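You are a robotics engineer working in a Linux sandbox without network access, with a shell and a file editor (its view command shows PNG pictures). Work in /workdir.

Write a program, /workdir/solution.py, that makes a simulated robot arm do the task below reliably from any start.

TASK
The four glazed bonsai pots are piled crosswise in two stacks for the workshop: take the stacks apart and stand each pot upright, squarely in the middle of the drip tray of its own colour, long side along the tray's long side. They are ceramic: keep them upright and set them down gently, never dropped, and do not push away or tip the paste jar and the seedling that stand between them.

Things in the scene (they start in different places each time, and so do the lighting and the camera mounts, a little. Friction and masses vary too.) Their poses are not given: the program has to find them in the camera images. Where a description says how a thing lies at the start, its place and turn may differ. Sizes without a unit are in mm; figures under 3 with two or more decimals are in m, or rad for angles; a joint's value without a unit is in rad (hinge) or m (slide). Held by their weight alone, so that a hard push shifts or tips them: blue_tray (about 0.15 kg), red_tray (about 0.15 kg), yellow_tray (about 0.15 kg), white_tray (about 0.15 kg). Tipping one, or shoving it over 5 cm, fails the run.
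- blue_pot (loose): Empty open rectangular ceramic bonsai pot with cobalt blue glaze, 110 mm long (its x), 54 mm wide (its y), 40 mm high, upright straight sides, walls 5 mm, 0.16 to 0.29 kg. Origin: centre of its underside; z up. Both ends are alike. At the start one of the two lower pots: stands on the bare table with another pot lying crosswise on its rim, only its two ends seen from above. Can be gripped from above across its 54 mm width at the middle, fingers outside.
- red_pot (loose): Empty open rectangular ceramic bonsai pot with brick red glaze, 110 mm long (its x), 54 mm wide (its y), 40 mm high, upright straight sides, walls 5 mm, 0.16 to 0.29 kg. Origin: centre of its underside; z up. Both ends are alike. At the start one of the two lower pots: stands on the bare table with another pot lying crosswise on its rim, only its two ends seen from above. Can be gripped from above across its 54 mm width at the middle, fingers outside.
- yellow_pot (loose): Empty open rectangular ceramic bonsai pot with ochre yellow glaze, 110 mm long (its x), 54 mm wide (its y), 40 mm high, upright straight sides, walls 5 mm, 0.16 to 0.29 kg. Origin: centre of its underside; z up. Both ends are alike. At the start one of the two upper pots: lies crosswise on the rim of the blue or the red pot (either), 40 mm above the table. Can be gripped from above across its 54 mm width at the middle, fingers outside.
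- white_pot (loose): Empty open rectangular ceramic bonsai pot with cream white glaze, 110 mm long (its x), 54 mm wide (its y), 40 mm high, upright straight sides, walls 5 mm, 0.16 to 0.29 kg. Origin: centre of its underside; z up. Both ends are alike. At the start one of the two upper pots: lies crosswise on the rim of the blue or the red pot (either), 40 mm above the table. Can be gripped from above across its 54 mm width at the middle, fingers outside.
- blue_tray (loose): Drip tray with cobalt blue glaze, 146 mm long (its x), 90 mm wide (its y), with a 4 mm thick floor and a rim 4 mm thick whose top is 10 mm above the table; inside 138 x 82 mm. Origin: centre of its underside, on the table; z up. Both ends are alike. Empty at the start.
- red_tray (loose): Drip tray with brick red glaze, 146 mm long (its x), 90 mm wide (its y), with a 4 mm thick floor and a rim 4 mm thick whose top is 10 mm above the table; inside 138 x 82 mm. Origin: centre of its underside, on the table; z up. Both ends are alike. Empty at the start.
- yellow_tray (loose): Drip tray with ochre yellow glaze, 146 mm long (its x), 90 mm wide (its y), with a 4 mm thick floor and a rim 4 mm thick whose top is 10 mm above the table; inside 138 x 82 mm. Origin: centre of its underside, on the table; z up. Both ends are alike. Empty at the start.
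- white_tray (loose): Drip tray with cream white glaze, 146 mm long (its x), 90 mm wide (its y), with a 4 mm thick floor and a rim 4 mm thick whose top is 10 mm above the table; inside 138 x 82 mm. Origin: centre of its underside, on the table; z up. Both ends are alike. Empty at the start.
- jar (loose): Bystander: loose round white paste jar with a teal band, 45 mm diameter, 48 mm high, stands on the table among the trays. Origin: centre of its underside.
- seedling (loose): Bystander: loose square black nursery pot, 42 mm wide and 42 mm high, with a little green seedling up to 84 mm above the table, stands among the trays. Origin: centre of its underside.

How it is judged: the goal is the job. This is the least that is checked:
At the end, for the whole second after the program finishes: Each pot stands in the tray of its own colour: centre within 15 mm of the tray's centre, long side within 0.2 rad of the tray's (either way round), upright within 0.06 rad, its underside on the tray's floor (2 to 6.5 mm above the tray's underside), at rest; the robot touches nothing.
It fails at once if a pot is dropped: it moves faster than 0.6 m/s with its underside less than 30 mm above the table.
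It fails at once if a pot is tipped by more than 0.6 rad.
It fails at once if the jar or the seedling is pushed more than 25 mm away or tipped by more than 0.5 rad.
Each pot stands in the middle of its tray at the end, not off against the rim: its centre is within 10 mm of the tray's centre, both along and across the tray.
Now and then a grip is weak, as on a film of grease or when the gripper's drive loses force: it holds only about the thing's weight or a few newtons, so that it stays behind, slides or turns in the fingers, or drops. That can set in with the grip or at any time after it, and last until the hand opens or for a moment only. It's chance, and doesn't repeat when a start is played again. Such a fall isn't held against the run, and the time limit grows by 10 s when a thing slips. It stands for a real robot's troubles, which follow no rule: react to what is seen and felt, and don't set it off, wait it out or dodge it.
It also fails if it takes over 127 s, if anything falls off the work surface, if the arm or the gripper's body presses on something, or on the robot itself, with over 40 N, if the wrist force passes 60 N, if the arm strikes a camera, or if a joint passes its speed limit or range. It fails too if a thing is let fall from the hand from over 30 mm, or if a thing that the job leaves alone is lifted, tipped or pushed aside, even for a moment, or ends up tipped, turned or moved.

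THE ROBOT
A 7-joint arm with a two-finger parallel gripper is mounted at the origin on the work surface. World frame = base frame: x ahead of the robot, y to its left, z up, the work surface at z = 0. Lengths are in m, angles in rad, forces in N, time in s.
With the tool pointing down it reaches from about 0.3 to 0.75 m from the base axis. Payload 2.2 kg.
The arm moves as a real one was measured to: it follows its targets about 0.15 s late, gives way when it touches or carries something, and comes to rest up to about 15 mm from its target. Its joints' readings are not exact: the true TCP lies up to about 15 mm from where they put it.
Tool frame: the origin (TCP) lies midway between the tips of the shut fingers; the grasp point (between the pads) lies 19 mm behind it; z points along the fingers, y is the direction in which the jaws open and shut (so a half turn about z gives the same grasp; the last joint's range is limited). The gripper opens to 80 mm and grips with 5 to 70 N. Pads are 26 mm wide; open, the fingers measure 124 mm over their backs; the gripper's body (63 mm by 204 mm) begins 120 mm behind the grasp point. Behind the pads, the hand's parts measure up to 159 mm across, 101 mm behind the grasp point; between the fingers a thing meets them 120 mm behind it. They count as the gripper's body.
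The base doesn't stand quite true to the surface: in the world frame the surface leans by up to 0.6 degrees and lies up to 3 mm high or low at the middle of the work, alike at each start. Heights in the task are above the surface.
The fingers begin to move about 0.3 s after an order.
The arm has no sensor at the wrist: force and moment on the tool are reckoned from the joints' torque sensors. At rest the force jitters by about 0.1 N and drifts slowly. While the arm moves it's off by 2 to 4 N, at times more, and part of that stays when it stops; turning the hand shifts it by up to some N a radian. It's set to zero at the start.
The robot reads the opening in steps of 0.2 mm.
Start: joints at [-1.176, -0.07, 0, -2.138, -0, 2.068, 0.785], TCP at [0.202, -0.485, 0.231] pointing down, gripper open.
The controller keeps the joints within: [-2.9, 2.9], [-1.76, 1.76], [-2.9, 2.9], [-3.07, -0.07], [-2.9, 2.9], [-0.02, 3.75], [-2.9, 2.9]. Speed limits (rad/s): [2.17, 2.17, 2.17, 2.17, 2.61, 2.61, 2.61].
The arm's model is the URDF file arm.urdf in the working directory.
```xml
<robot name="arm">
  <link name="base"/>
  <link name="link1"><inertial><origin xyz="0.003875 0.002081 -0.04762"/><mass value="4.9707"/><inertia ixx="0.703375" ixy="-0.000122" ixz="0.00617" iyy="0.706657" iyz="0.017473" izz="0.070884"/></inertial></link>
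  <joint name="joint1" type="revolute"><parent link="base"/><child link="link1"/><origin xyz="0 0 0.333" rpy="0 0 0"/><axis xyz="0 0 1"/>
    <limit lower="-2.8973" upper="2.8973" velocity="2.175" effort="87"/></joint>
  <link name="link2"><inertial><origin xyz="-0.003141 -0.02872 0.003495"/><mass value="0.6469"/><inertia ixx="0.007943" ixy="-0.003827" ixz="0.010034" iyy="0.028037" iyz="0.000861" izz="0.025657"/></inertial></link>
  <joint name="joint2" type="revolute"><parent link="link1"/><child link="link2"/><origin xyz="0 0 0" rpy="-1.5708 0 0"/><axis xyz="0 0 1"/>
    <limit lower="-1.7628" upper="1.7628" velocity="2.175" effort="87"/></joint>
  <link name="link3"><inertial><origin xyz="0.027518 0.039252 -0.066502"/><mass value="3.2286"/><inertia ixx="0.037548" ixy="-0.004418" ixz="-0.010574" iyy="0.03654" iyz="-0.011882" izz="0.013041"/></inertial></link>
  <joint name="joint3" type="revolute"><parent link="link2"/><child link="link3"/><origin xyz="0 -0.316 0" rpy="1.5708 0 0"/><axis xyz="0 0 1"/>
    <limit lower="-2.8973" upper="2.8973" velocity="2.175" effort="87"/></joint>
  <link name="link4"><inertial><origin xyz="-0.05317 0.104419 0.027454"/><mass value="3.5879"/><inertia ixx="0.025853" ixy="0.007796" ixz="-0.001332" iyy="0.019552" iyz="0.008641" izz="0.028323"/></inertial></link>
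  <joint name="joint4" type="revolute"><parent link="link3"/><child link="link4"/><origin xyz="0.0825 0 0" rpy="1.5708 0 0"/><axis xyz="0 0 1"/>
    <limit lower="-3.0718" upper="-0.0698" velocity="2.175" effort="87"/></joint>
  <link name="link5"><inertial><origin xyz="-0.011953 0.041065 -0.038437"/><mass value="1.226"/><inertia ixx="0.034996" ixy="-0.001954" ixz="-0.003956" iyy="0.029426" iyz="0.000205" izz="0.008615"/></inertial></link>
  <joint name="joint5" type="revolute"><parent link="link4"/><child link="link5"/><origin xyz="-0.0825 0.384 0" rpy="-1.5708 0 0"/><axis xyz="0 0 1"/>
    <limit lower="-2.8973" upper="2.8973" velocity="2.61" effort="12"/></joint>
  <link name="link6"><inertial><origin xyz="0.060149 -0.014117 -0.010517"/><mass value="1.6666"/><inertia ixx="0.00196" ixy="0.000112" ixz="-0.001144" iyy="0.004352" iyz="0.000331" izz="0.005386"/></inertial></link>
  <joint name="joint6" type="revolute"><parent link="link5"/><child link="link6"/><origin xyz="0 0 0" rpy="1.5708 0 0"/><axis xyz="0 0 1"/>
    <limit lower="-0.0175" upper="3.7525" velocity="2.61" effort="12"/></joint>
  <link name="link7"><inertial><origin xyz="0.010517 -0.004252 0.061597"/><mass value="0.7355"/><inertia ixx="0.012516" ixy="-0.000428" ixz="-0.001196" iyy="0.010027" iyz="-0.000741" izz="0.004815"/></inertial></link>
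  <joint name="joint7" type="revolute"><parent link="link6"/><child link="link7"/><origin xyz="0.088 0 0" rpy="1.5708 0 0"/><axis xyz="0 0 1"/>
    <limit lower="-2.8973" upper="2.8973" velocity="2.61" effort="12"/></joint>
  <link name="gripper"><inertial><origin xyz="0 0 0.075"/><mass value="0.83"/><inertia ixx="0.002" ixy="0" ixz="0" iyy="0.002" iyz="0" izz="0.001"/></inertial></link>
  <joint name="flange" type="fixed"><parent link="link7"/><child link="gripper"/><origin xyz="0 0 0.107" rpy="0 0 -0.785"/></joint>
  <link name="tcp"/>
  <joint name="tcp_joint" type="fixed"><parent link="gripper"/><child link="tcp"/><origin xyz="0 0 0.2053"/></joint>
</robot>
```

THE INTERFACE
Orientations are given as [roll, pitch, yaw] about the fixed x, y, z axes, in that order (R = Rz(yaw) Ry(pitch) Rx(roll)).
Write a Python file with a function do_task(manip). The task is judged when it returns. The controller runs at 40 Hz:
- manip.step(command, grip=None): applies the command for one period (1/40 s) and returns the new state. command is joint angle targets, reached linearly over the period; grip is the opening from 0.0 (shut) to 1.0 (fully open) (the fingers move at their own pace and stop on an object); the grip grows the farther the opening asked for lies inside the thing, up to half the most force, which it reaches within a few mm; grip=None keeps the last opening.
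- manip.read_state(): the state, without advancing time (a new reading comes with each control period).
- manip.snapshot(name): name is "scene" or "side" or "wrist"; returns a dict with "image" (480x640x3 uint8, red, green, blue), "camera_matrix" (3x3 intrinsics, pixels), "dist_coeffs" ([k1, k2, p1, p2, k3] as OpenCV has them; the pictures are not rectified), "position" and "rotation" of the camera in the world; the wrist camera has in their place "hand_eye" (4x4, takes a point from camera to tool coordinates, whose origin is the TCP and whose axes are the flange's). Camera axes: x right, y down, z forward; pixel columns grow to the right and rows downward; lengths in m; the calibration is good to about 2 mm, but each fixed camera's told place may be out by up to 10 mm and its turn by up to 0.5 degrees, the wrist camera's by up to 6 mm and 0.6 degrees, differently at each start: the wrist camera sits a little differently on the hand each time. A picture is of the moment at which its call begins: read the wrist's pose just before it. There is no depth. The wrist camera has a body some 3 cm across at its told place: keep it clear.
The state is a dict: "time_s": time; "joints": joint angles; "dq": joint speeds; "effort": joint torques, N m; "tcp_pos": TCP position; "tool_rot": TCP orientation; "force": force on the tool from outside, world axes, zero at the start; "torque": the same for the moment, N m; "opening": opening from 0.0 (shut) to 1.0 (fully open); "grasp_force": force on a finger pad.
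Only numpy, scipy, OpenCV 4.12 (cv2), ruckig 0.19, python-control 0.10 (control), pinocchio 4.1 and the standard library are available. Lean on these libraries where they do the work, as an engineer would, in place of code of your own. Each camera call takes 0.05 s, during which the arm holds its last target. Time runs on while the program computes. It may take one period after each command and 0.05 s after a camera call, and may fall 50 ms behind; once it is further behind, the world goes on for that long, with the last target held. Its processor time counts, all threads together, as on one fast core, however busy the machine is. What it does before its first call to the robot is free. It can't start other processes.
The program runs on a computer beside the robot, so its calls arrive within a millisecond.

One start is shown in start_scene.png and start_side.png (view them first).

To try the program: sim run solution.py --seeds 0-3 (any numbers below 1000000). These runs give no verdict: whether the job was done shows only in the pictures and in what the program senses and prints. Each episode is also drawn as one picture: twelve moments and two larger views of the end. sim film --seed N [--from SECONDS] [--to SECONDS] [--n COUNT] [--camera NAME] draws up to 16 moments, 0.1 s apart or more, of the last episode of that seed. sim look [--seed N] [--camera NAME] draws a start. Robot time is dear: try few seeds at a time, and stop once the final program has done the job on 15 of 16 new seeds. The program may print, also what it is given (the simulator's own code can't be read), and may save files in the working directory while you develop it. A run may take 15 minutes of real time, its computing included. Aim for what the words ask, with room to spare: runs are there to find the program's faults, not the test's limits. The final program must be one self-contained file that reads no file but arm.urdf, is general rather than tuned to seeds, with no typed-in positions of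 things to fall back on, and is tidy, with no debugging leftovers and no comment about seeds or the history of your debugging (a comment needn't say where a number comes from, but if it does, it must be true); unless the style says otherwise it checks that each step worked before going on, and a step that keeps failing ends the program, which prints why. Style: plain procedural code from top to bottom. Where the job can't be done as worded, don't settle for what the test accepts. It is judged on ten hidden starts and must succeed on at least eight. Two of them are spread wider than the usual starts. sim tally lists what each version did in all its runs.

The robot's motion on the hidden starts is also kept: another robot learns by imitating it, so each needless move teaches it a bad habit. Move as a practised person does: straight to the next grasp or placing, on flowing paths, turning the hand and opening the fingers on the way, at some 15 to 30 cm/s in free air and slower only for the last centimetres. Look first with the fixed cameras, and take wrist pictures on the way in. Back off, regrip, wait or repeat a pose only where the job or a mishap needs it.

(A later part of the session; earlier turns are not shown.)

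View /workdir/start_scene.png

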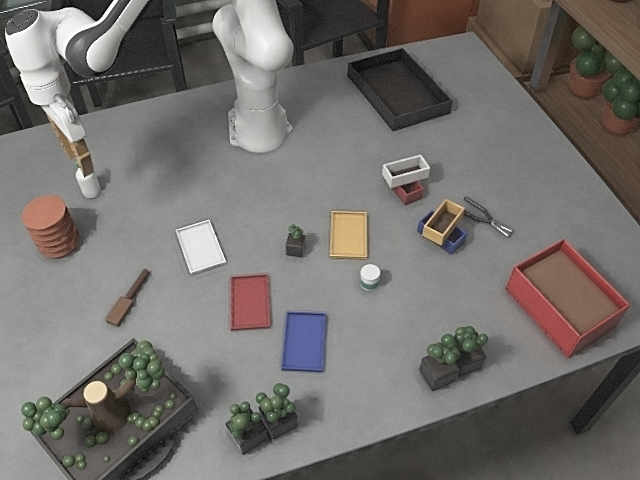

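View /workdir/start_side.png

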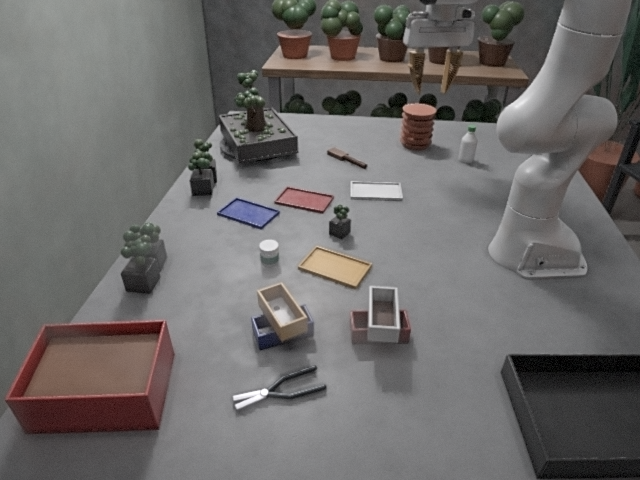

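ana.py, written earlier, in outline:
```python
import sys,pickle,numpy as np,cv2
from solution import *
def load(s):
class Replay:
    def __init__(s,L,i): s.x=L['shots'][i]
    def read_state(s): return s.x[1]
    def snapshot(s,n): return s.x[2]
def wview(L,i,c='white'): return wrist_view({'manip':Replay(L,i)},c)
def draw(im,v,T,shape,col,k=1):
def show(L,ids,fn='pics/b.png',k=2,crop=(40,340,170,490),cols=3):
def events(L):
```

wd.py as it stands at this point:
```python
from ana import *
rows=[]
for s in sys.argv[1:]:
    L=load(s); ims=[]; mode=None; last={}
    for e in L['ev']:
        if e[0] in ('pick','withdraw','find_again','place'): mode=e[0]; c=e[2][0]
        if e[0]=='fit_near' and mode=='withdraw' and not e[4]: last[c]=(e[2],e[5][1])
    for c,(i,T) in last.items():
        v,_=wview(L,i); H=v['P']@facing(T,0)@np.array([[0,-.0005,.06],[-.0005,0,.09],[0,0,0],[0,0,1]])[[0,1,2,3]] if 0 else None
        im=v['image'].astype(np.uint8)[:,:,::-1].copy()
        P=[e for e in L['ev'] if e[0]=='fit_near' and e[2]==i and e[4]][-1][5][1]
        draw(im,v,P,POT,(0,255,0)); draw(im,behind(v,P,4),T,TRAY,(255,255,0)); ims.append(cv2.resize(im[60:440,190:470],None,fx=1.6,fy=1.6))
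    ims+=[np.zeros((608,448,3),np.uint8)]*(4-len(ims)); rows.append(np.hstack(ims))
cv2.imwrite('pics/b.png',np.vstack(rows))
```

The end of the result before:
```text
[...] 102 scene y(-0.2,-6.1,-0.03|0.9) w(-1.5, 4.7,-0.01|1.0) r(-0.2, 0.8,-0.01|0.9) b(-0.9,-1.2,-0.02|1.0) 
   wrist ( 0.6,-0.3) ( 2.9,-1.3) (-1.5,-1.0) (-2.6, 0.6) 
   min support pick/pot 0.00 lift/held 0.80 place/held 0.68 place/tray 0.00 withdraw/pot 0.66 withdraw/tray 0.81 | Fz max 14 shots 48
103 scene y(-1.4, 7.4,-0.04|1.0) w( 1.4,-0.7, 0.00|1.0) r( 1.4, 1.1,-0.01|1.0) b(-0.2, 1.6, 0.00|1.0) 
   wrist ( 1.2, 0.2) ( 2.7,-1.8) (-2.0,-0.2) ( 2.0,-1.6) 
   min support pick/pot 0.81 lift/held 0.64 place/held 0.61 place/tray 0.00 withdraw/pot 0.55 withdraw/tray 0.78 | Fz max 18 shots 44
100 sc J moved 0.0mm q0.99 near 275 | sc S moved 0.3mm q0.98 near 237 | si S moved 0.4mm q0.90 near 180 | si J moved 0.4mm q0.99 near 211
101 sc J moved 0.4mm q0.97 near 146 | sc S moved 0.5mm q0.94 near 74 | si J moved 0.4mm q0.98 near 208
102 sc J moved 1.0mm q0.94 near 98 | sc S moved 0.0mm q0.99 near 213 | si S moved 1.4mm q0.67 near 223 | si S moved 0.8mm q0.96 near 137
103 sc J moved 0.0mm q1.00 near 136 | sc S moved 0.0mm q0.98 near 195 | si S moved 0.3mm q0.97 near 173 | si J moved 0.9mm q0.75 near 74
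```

```bash
cd /workdir; python - <<'E'
from ana import *
rows=[]
for s in (100,101):
    L=load(s); t=[e[1] for e in L['ev'] if e[0]=='find_again'][0]; t0=[e[1] for e in L['ev'] if e[0]=='lift' and e[1]<t][-1]
    print(s,' '.join(f"{st['time_s']:.2f}:z{st['tcp_pos'][2]*1e3:.0f},o{st['opening']*80:.1f},f{st['grasp_force']:.0f}" for c,g,st,p in L['steps'][::3] if t0-.1<st['time_s']<t))
    ids=[i for i,x in enumerate(L['shots']) if t0<x[1]['time_s']]; ids=[ids[0]-1]+ids[:3]
    for i in ids:
        E=[e for e in L['ev'] if e[0]=='fit_near' and e[2]==i]
        if E and E[-1][6]: st=L['shots'][i][1]; H=np.linalg.inv(rpy_frame(st['tcp_pos'],st['tool_rot']))@E[-1][5][1]; print('  ',i,len(E),round(E[-1][5][0],2),H[:3,3]*1e3)
    rows.append(np.hstack([L['shots'][i][2]['image'][80:,120:540,::-1] for i in ids]))
L=load(102); f=lambda im:cv2.resize(im[180:360,230:430,::-1],(420,400),interpolation=cv2.INTER_CUBIC)
a,b=L['shots'][0][2]['image'],L['end']['scene']['image']; rows.append(np.hstack([f(a),f(b),f(cv2.absdiff(a,b)*2),f(a*0)]))
cv2.imwrite('pics/a.png',np.vstack(rows))
E
python wd.py 101 102 103
```

View /workdir/pics/a.png

View /workdir/pics/b.png

```text
100 3.95:z54,o53.5,f3 4.03:z54,o51.9,f35 4.10:z54,o51.9,f35 4.17:z55,o53.1,f10 4.25:z58,o53.3,f7 4.33:z67,o52.9,f6 4.45:z93,o46.5,f0 4.53:z112,o44.6,f0 4.60:z127,o44.2,f0 4.67:z138,o44.0,f0 4.75:z143,o44.0,f0 4.83:z143,o44.0,f0 4.90:z142,o44.0,f0 4.97:z141,o44.0,f0 5.05:z140,o44.0,f0 5.12:z140,o44.0,f0 5.20:z140,o44.0,f0 5.28:z141,o44.8,f0 5.35:z141,o50.2,f0 5.42:z140,o57.2,f0
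   4 12 0.66 [-2.7 -0.1 26.9]
101 10.21:z57,o56.0,f0 10.28:z57,o51.7,f35 10.36:z57,o51.7,f35 10.43:z57,o51.5,f35 10.51:z59,o53.1,f8 10.58:z66,o53.1,f7 10.71:z90,o47.7,f0 10.78:z109,o44.8,f0 10.86:z126,o44.2,f0 10.93:z138,o44.0,f0 11.01:z145,o44.0,f0 11.08:z146,o44.0,f0 11.16:z145,o44.0,f0 11.23:z144,o44.0,f0 11.31:z143,o44.0,f0 11.38:z143,o44.0,f0 11.46:z143,o44.0,f0 11.53:z143,o44.0,f0 11.61:z143,o48.1,f0 11.68:z143,o54.8,f0 11.76:z143,o62.0,f0
   16 12 0.86 [-1.5  1.1 29.4]
```

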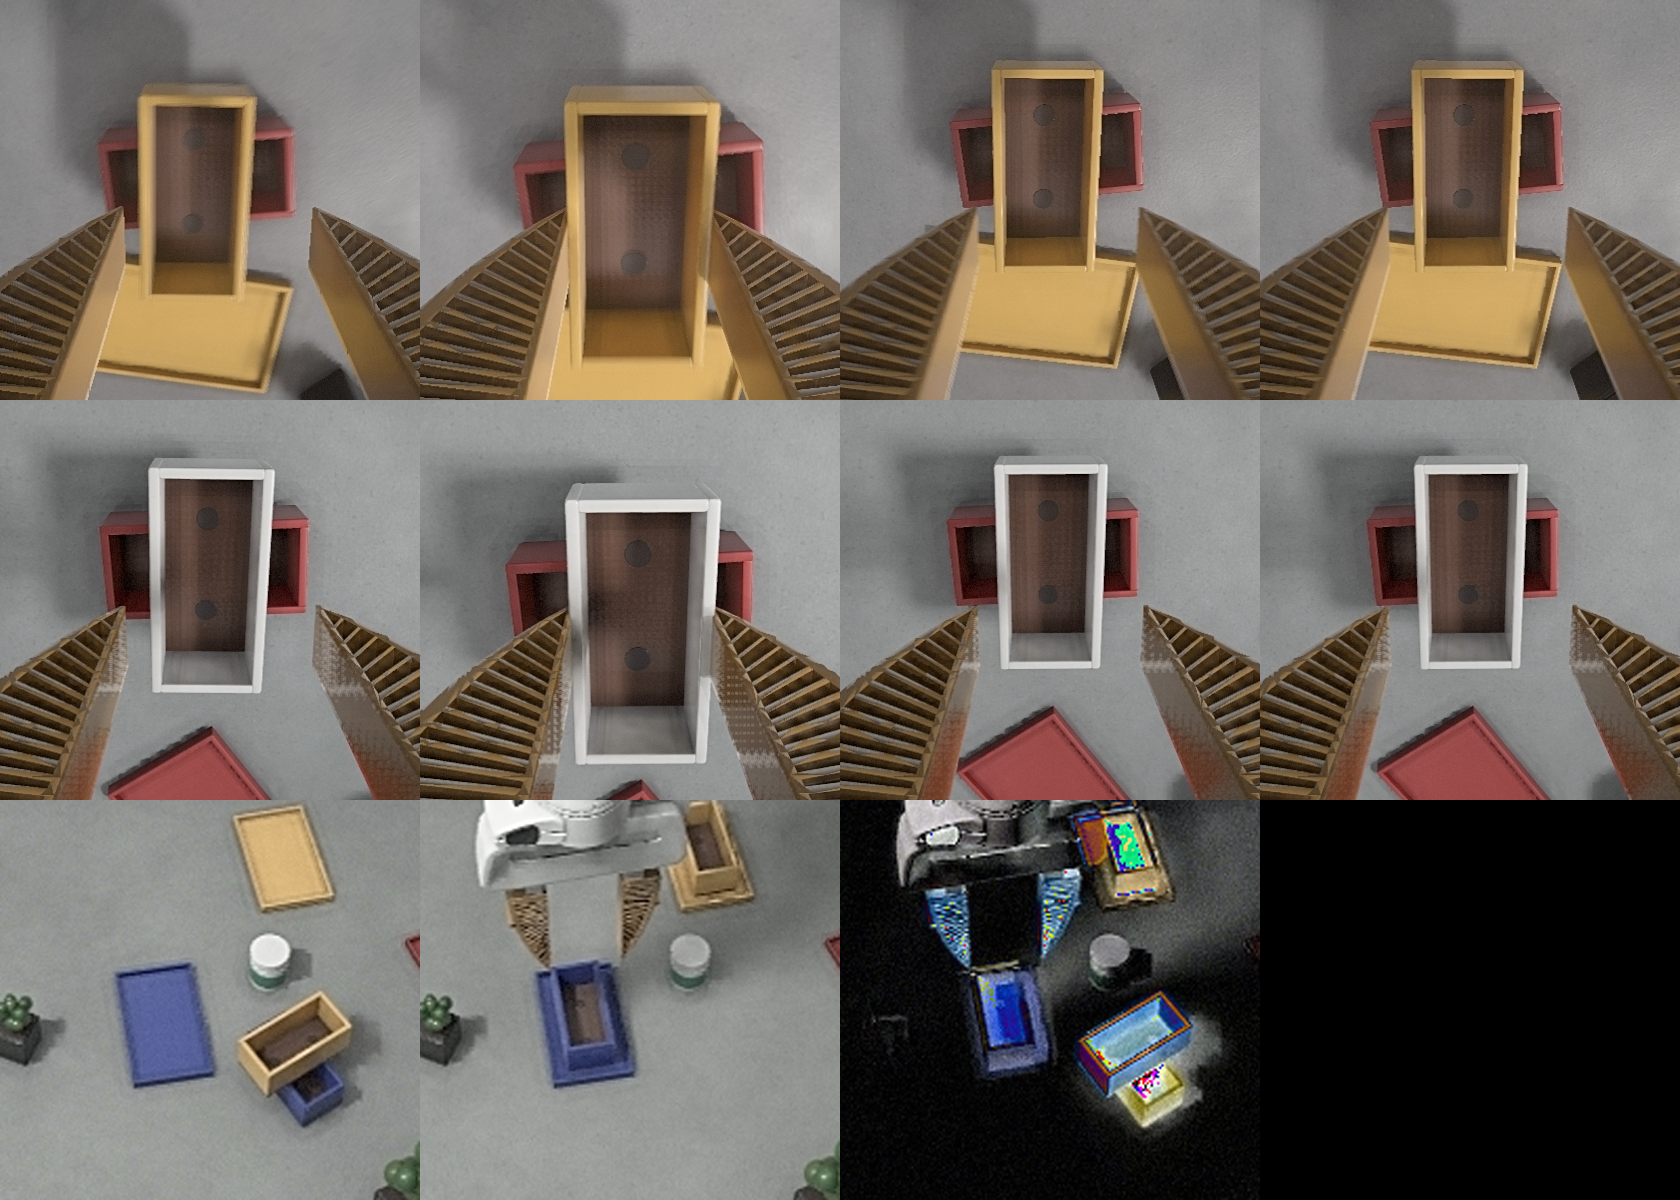

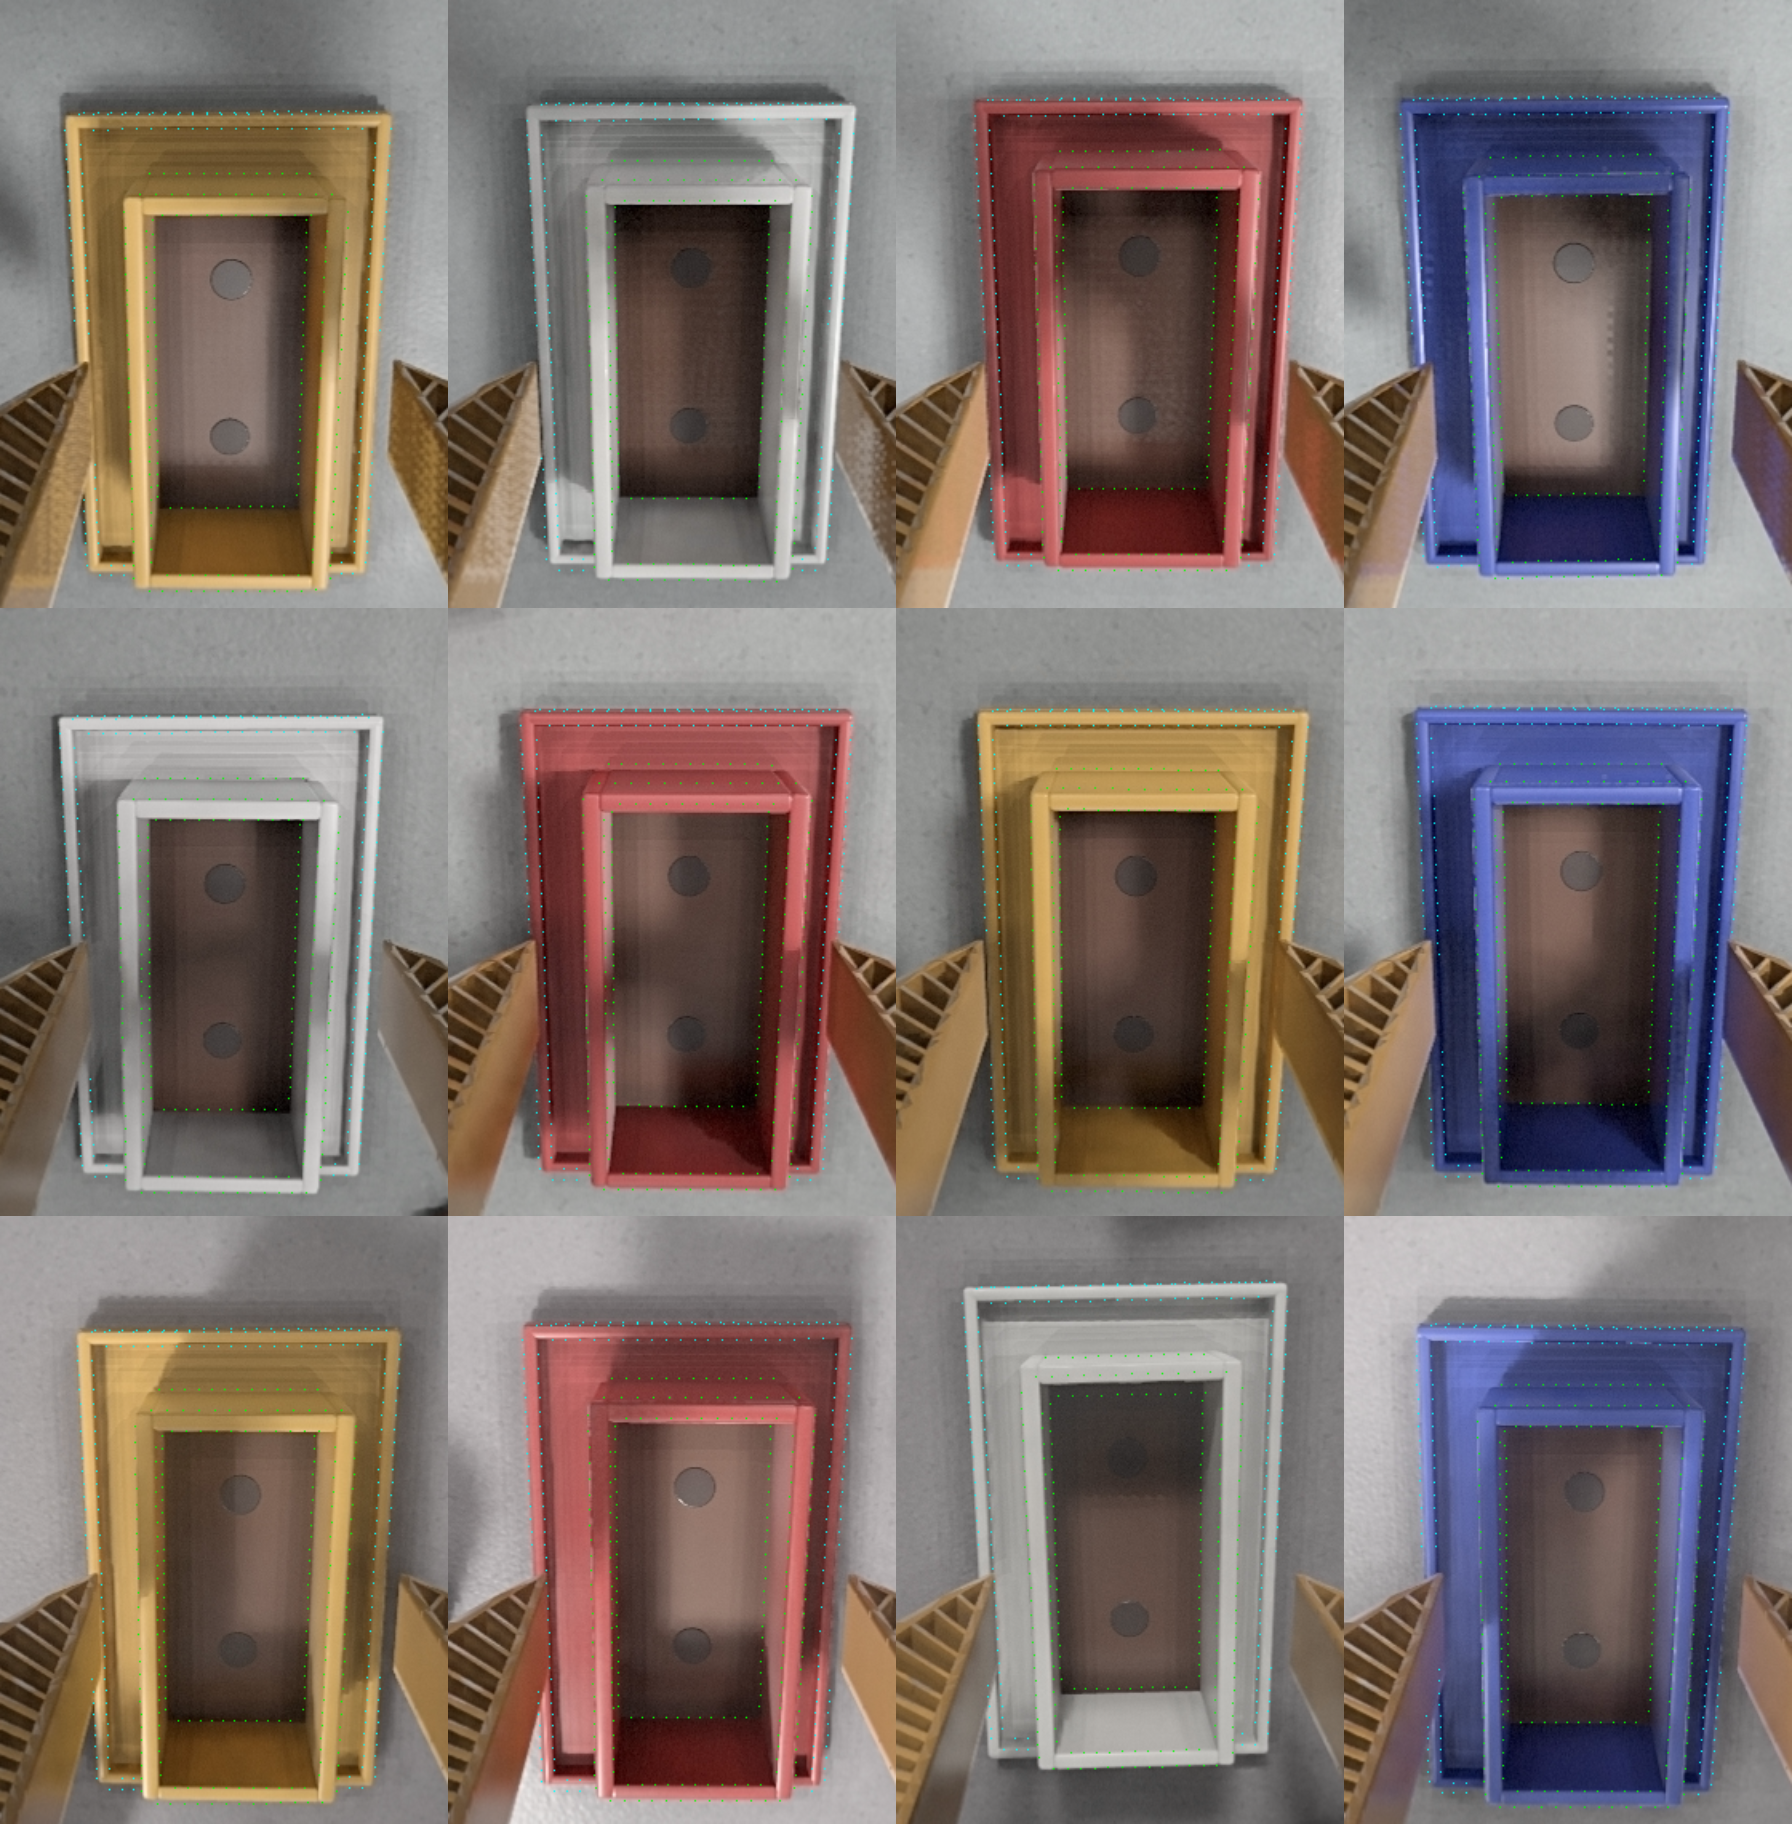

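```bash
cd /workdir; python ana.py 103 | grep -v wide | sed -n "/^pick.*white/,/^pick.*blue/p" | cut -c1-90; python -c "
from ana import *; L=load(103); t=[e[1] for e in L['ev'] if e[0]=='place' and e[2]==['white']][0]; i=[k for k,x in enumerate(L['shots']) if x[1]['time_s']>=t-.01][0]; show(L,range(i-2,i+7),k=2,crop=(40,470,170,490))"
```

View /workdir/pics/b.png

```text
pick 14.1 ['white']
   14.80 #23 pot  0.81 [516.4 237.2  36.6] 1.516 tcp [535.1 110.  130. ]
   15.10 #24 pot  0.85 [520.9 237.9  38.8] 1.517 tcp [528.2 170.7 130.6]
   15.40 #25 pot  0.79 [524.4 239.6  41.2] 1.517 tcp [523.7 226.6 127. ]
   15.97 #25 pot  0.21 [514.8 228.5   1.6] -0.742 tcp [523.7 226.6 127. ]
   15.97 #25 pot  0.27 [530.  236.    6.1] -0.248 tcp [523.7 226.6 127. ]
   15.97 #25 pot  0.61 [530.5 245.2   1.8] -0.003 tcp [523.7 226.6 127. ]
   15.97 #25 pot  0.81 [530.9 244.8   0.3] -0.001 tcp [523.7 226.6 127. ]
   15.97 #25 pot  0.83 [530.9 244.8   0.4] -0.001 tcp [523.7 226.6 127. ]
   15.97 #25 pot  0.58 [530.1 244.1   4.2] 0.034 tcp [523.7 226.6 127. ]
   15.97 #25 pot  0.37 [527.5 241.8   9.2] 0.122 tcp [523.7 226.6 127. ]
lift 16.32 ['white']
   16.70 #26 held 0.64 [ 1.   3.1 13.3] [-0.   1.7]
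place 16.7 ['white']
   17.40 #27 held 0.61 [ 1.9  2.6 11.5] [-0.   1.3]
   17.40 #27 tray 0.00 [692.8 180.8   0. ] -0.306 tcp [592.9 213.6 148. ]
   17.70 #28 held 0.64 [ 1.7  2.8 12.3] [-0.   1.5]
   17.70 #28 tray 0.00 [692.8 180.8   0. ] -0.306 tcp [646.3 194.8 148.7]
   18.00 #29 held 0.65 [ 1.8  2.6 12.4] [-0.   1.3]
   18.00 #29 tray 0.90 [706.  187.5  -1.1] -0.287 tcp [688.3 178.2 145.6]
   18.30 #30 held 0.66 [ 1.9  2.6 12.4] [-0.   1.2]
   18.30 #30 tray 0.93 [705.  188.5  -0.8] -0.287 tcp [693.8 179.  104.9]
touch_down 18.4 []
   18.65 #31 held 0.68 [ 1.7  2.6 12.7] [-0.   1.4]
   18.65 #31 tray 0.88 [703.7 189.9   0.3] -0.284 tcp [703.9 184.8  41.8]
open_hand 19.18 []
withdraw 19.65 ['white']
   20.10 #32 pot  0.55 [706.  189.4   4.3] -0.277 tcp [707.4 188.2  56.4]
   20.10 #32 tray 0.78 [704.1 189.8   0.3] -0.280 tcp [707.4 188.2  56.4]
pick 20.1 ['blue']
```

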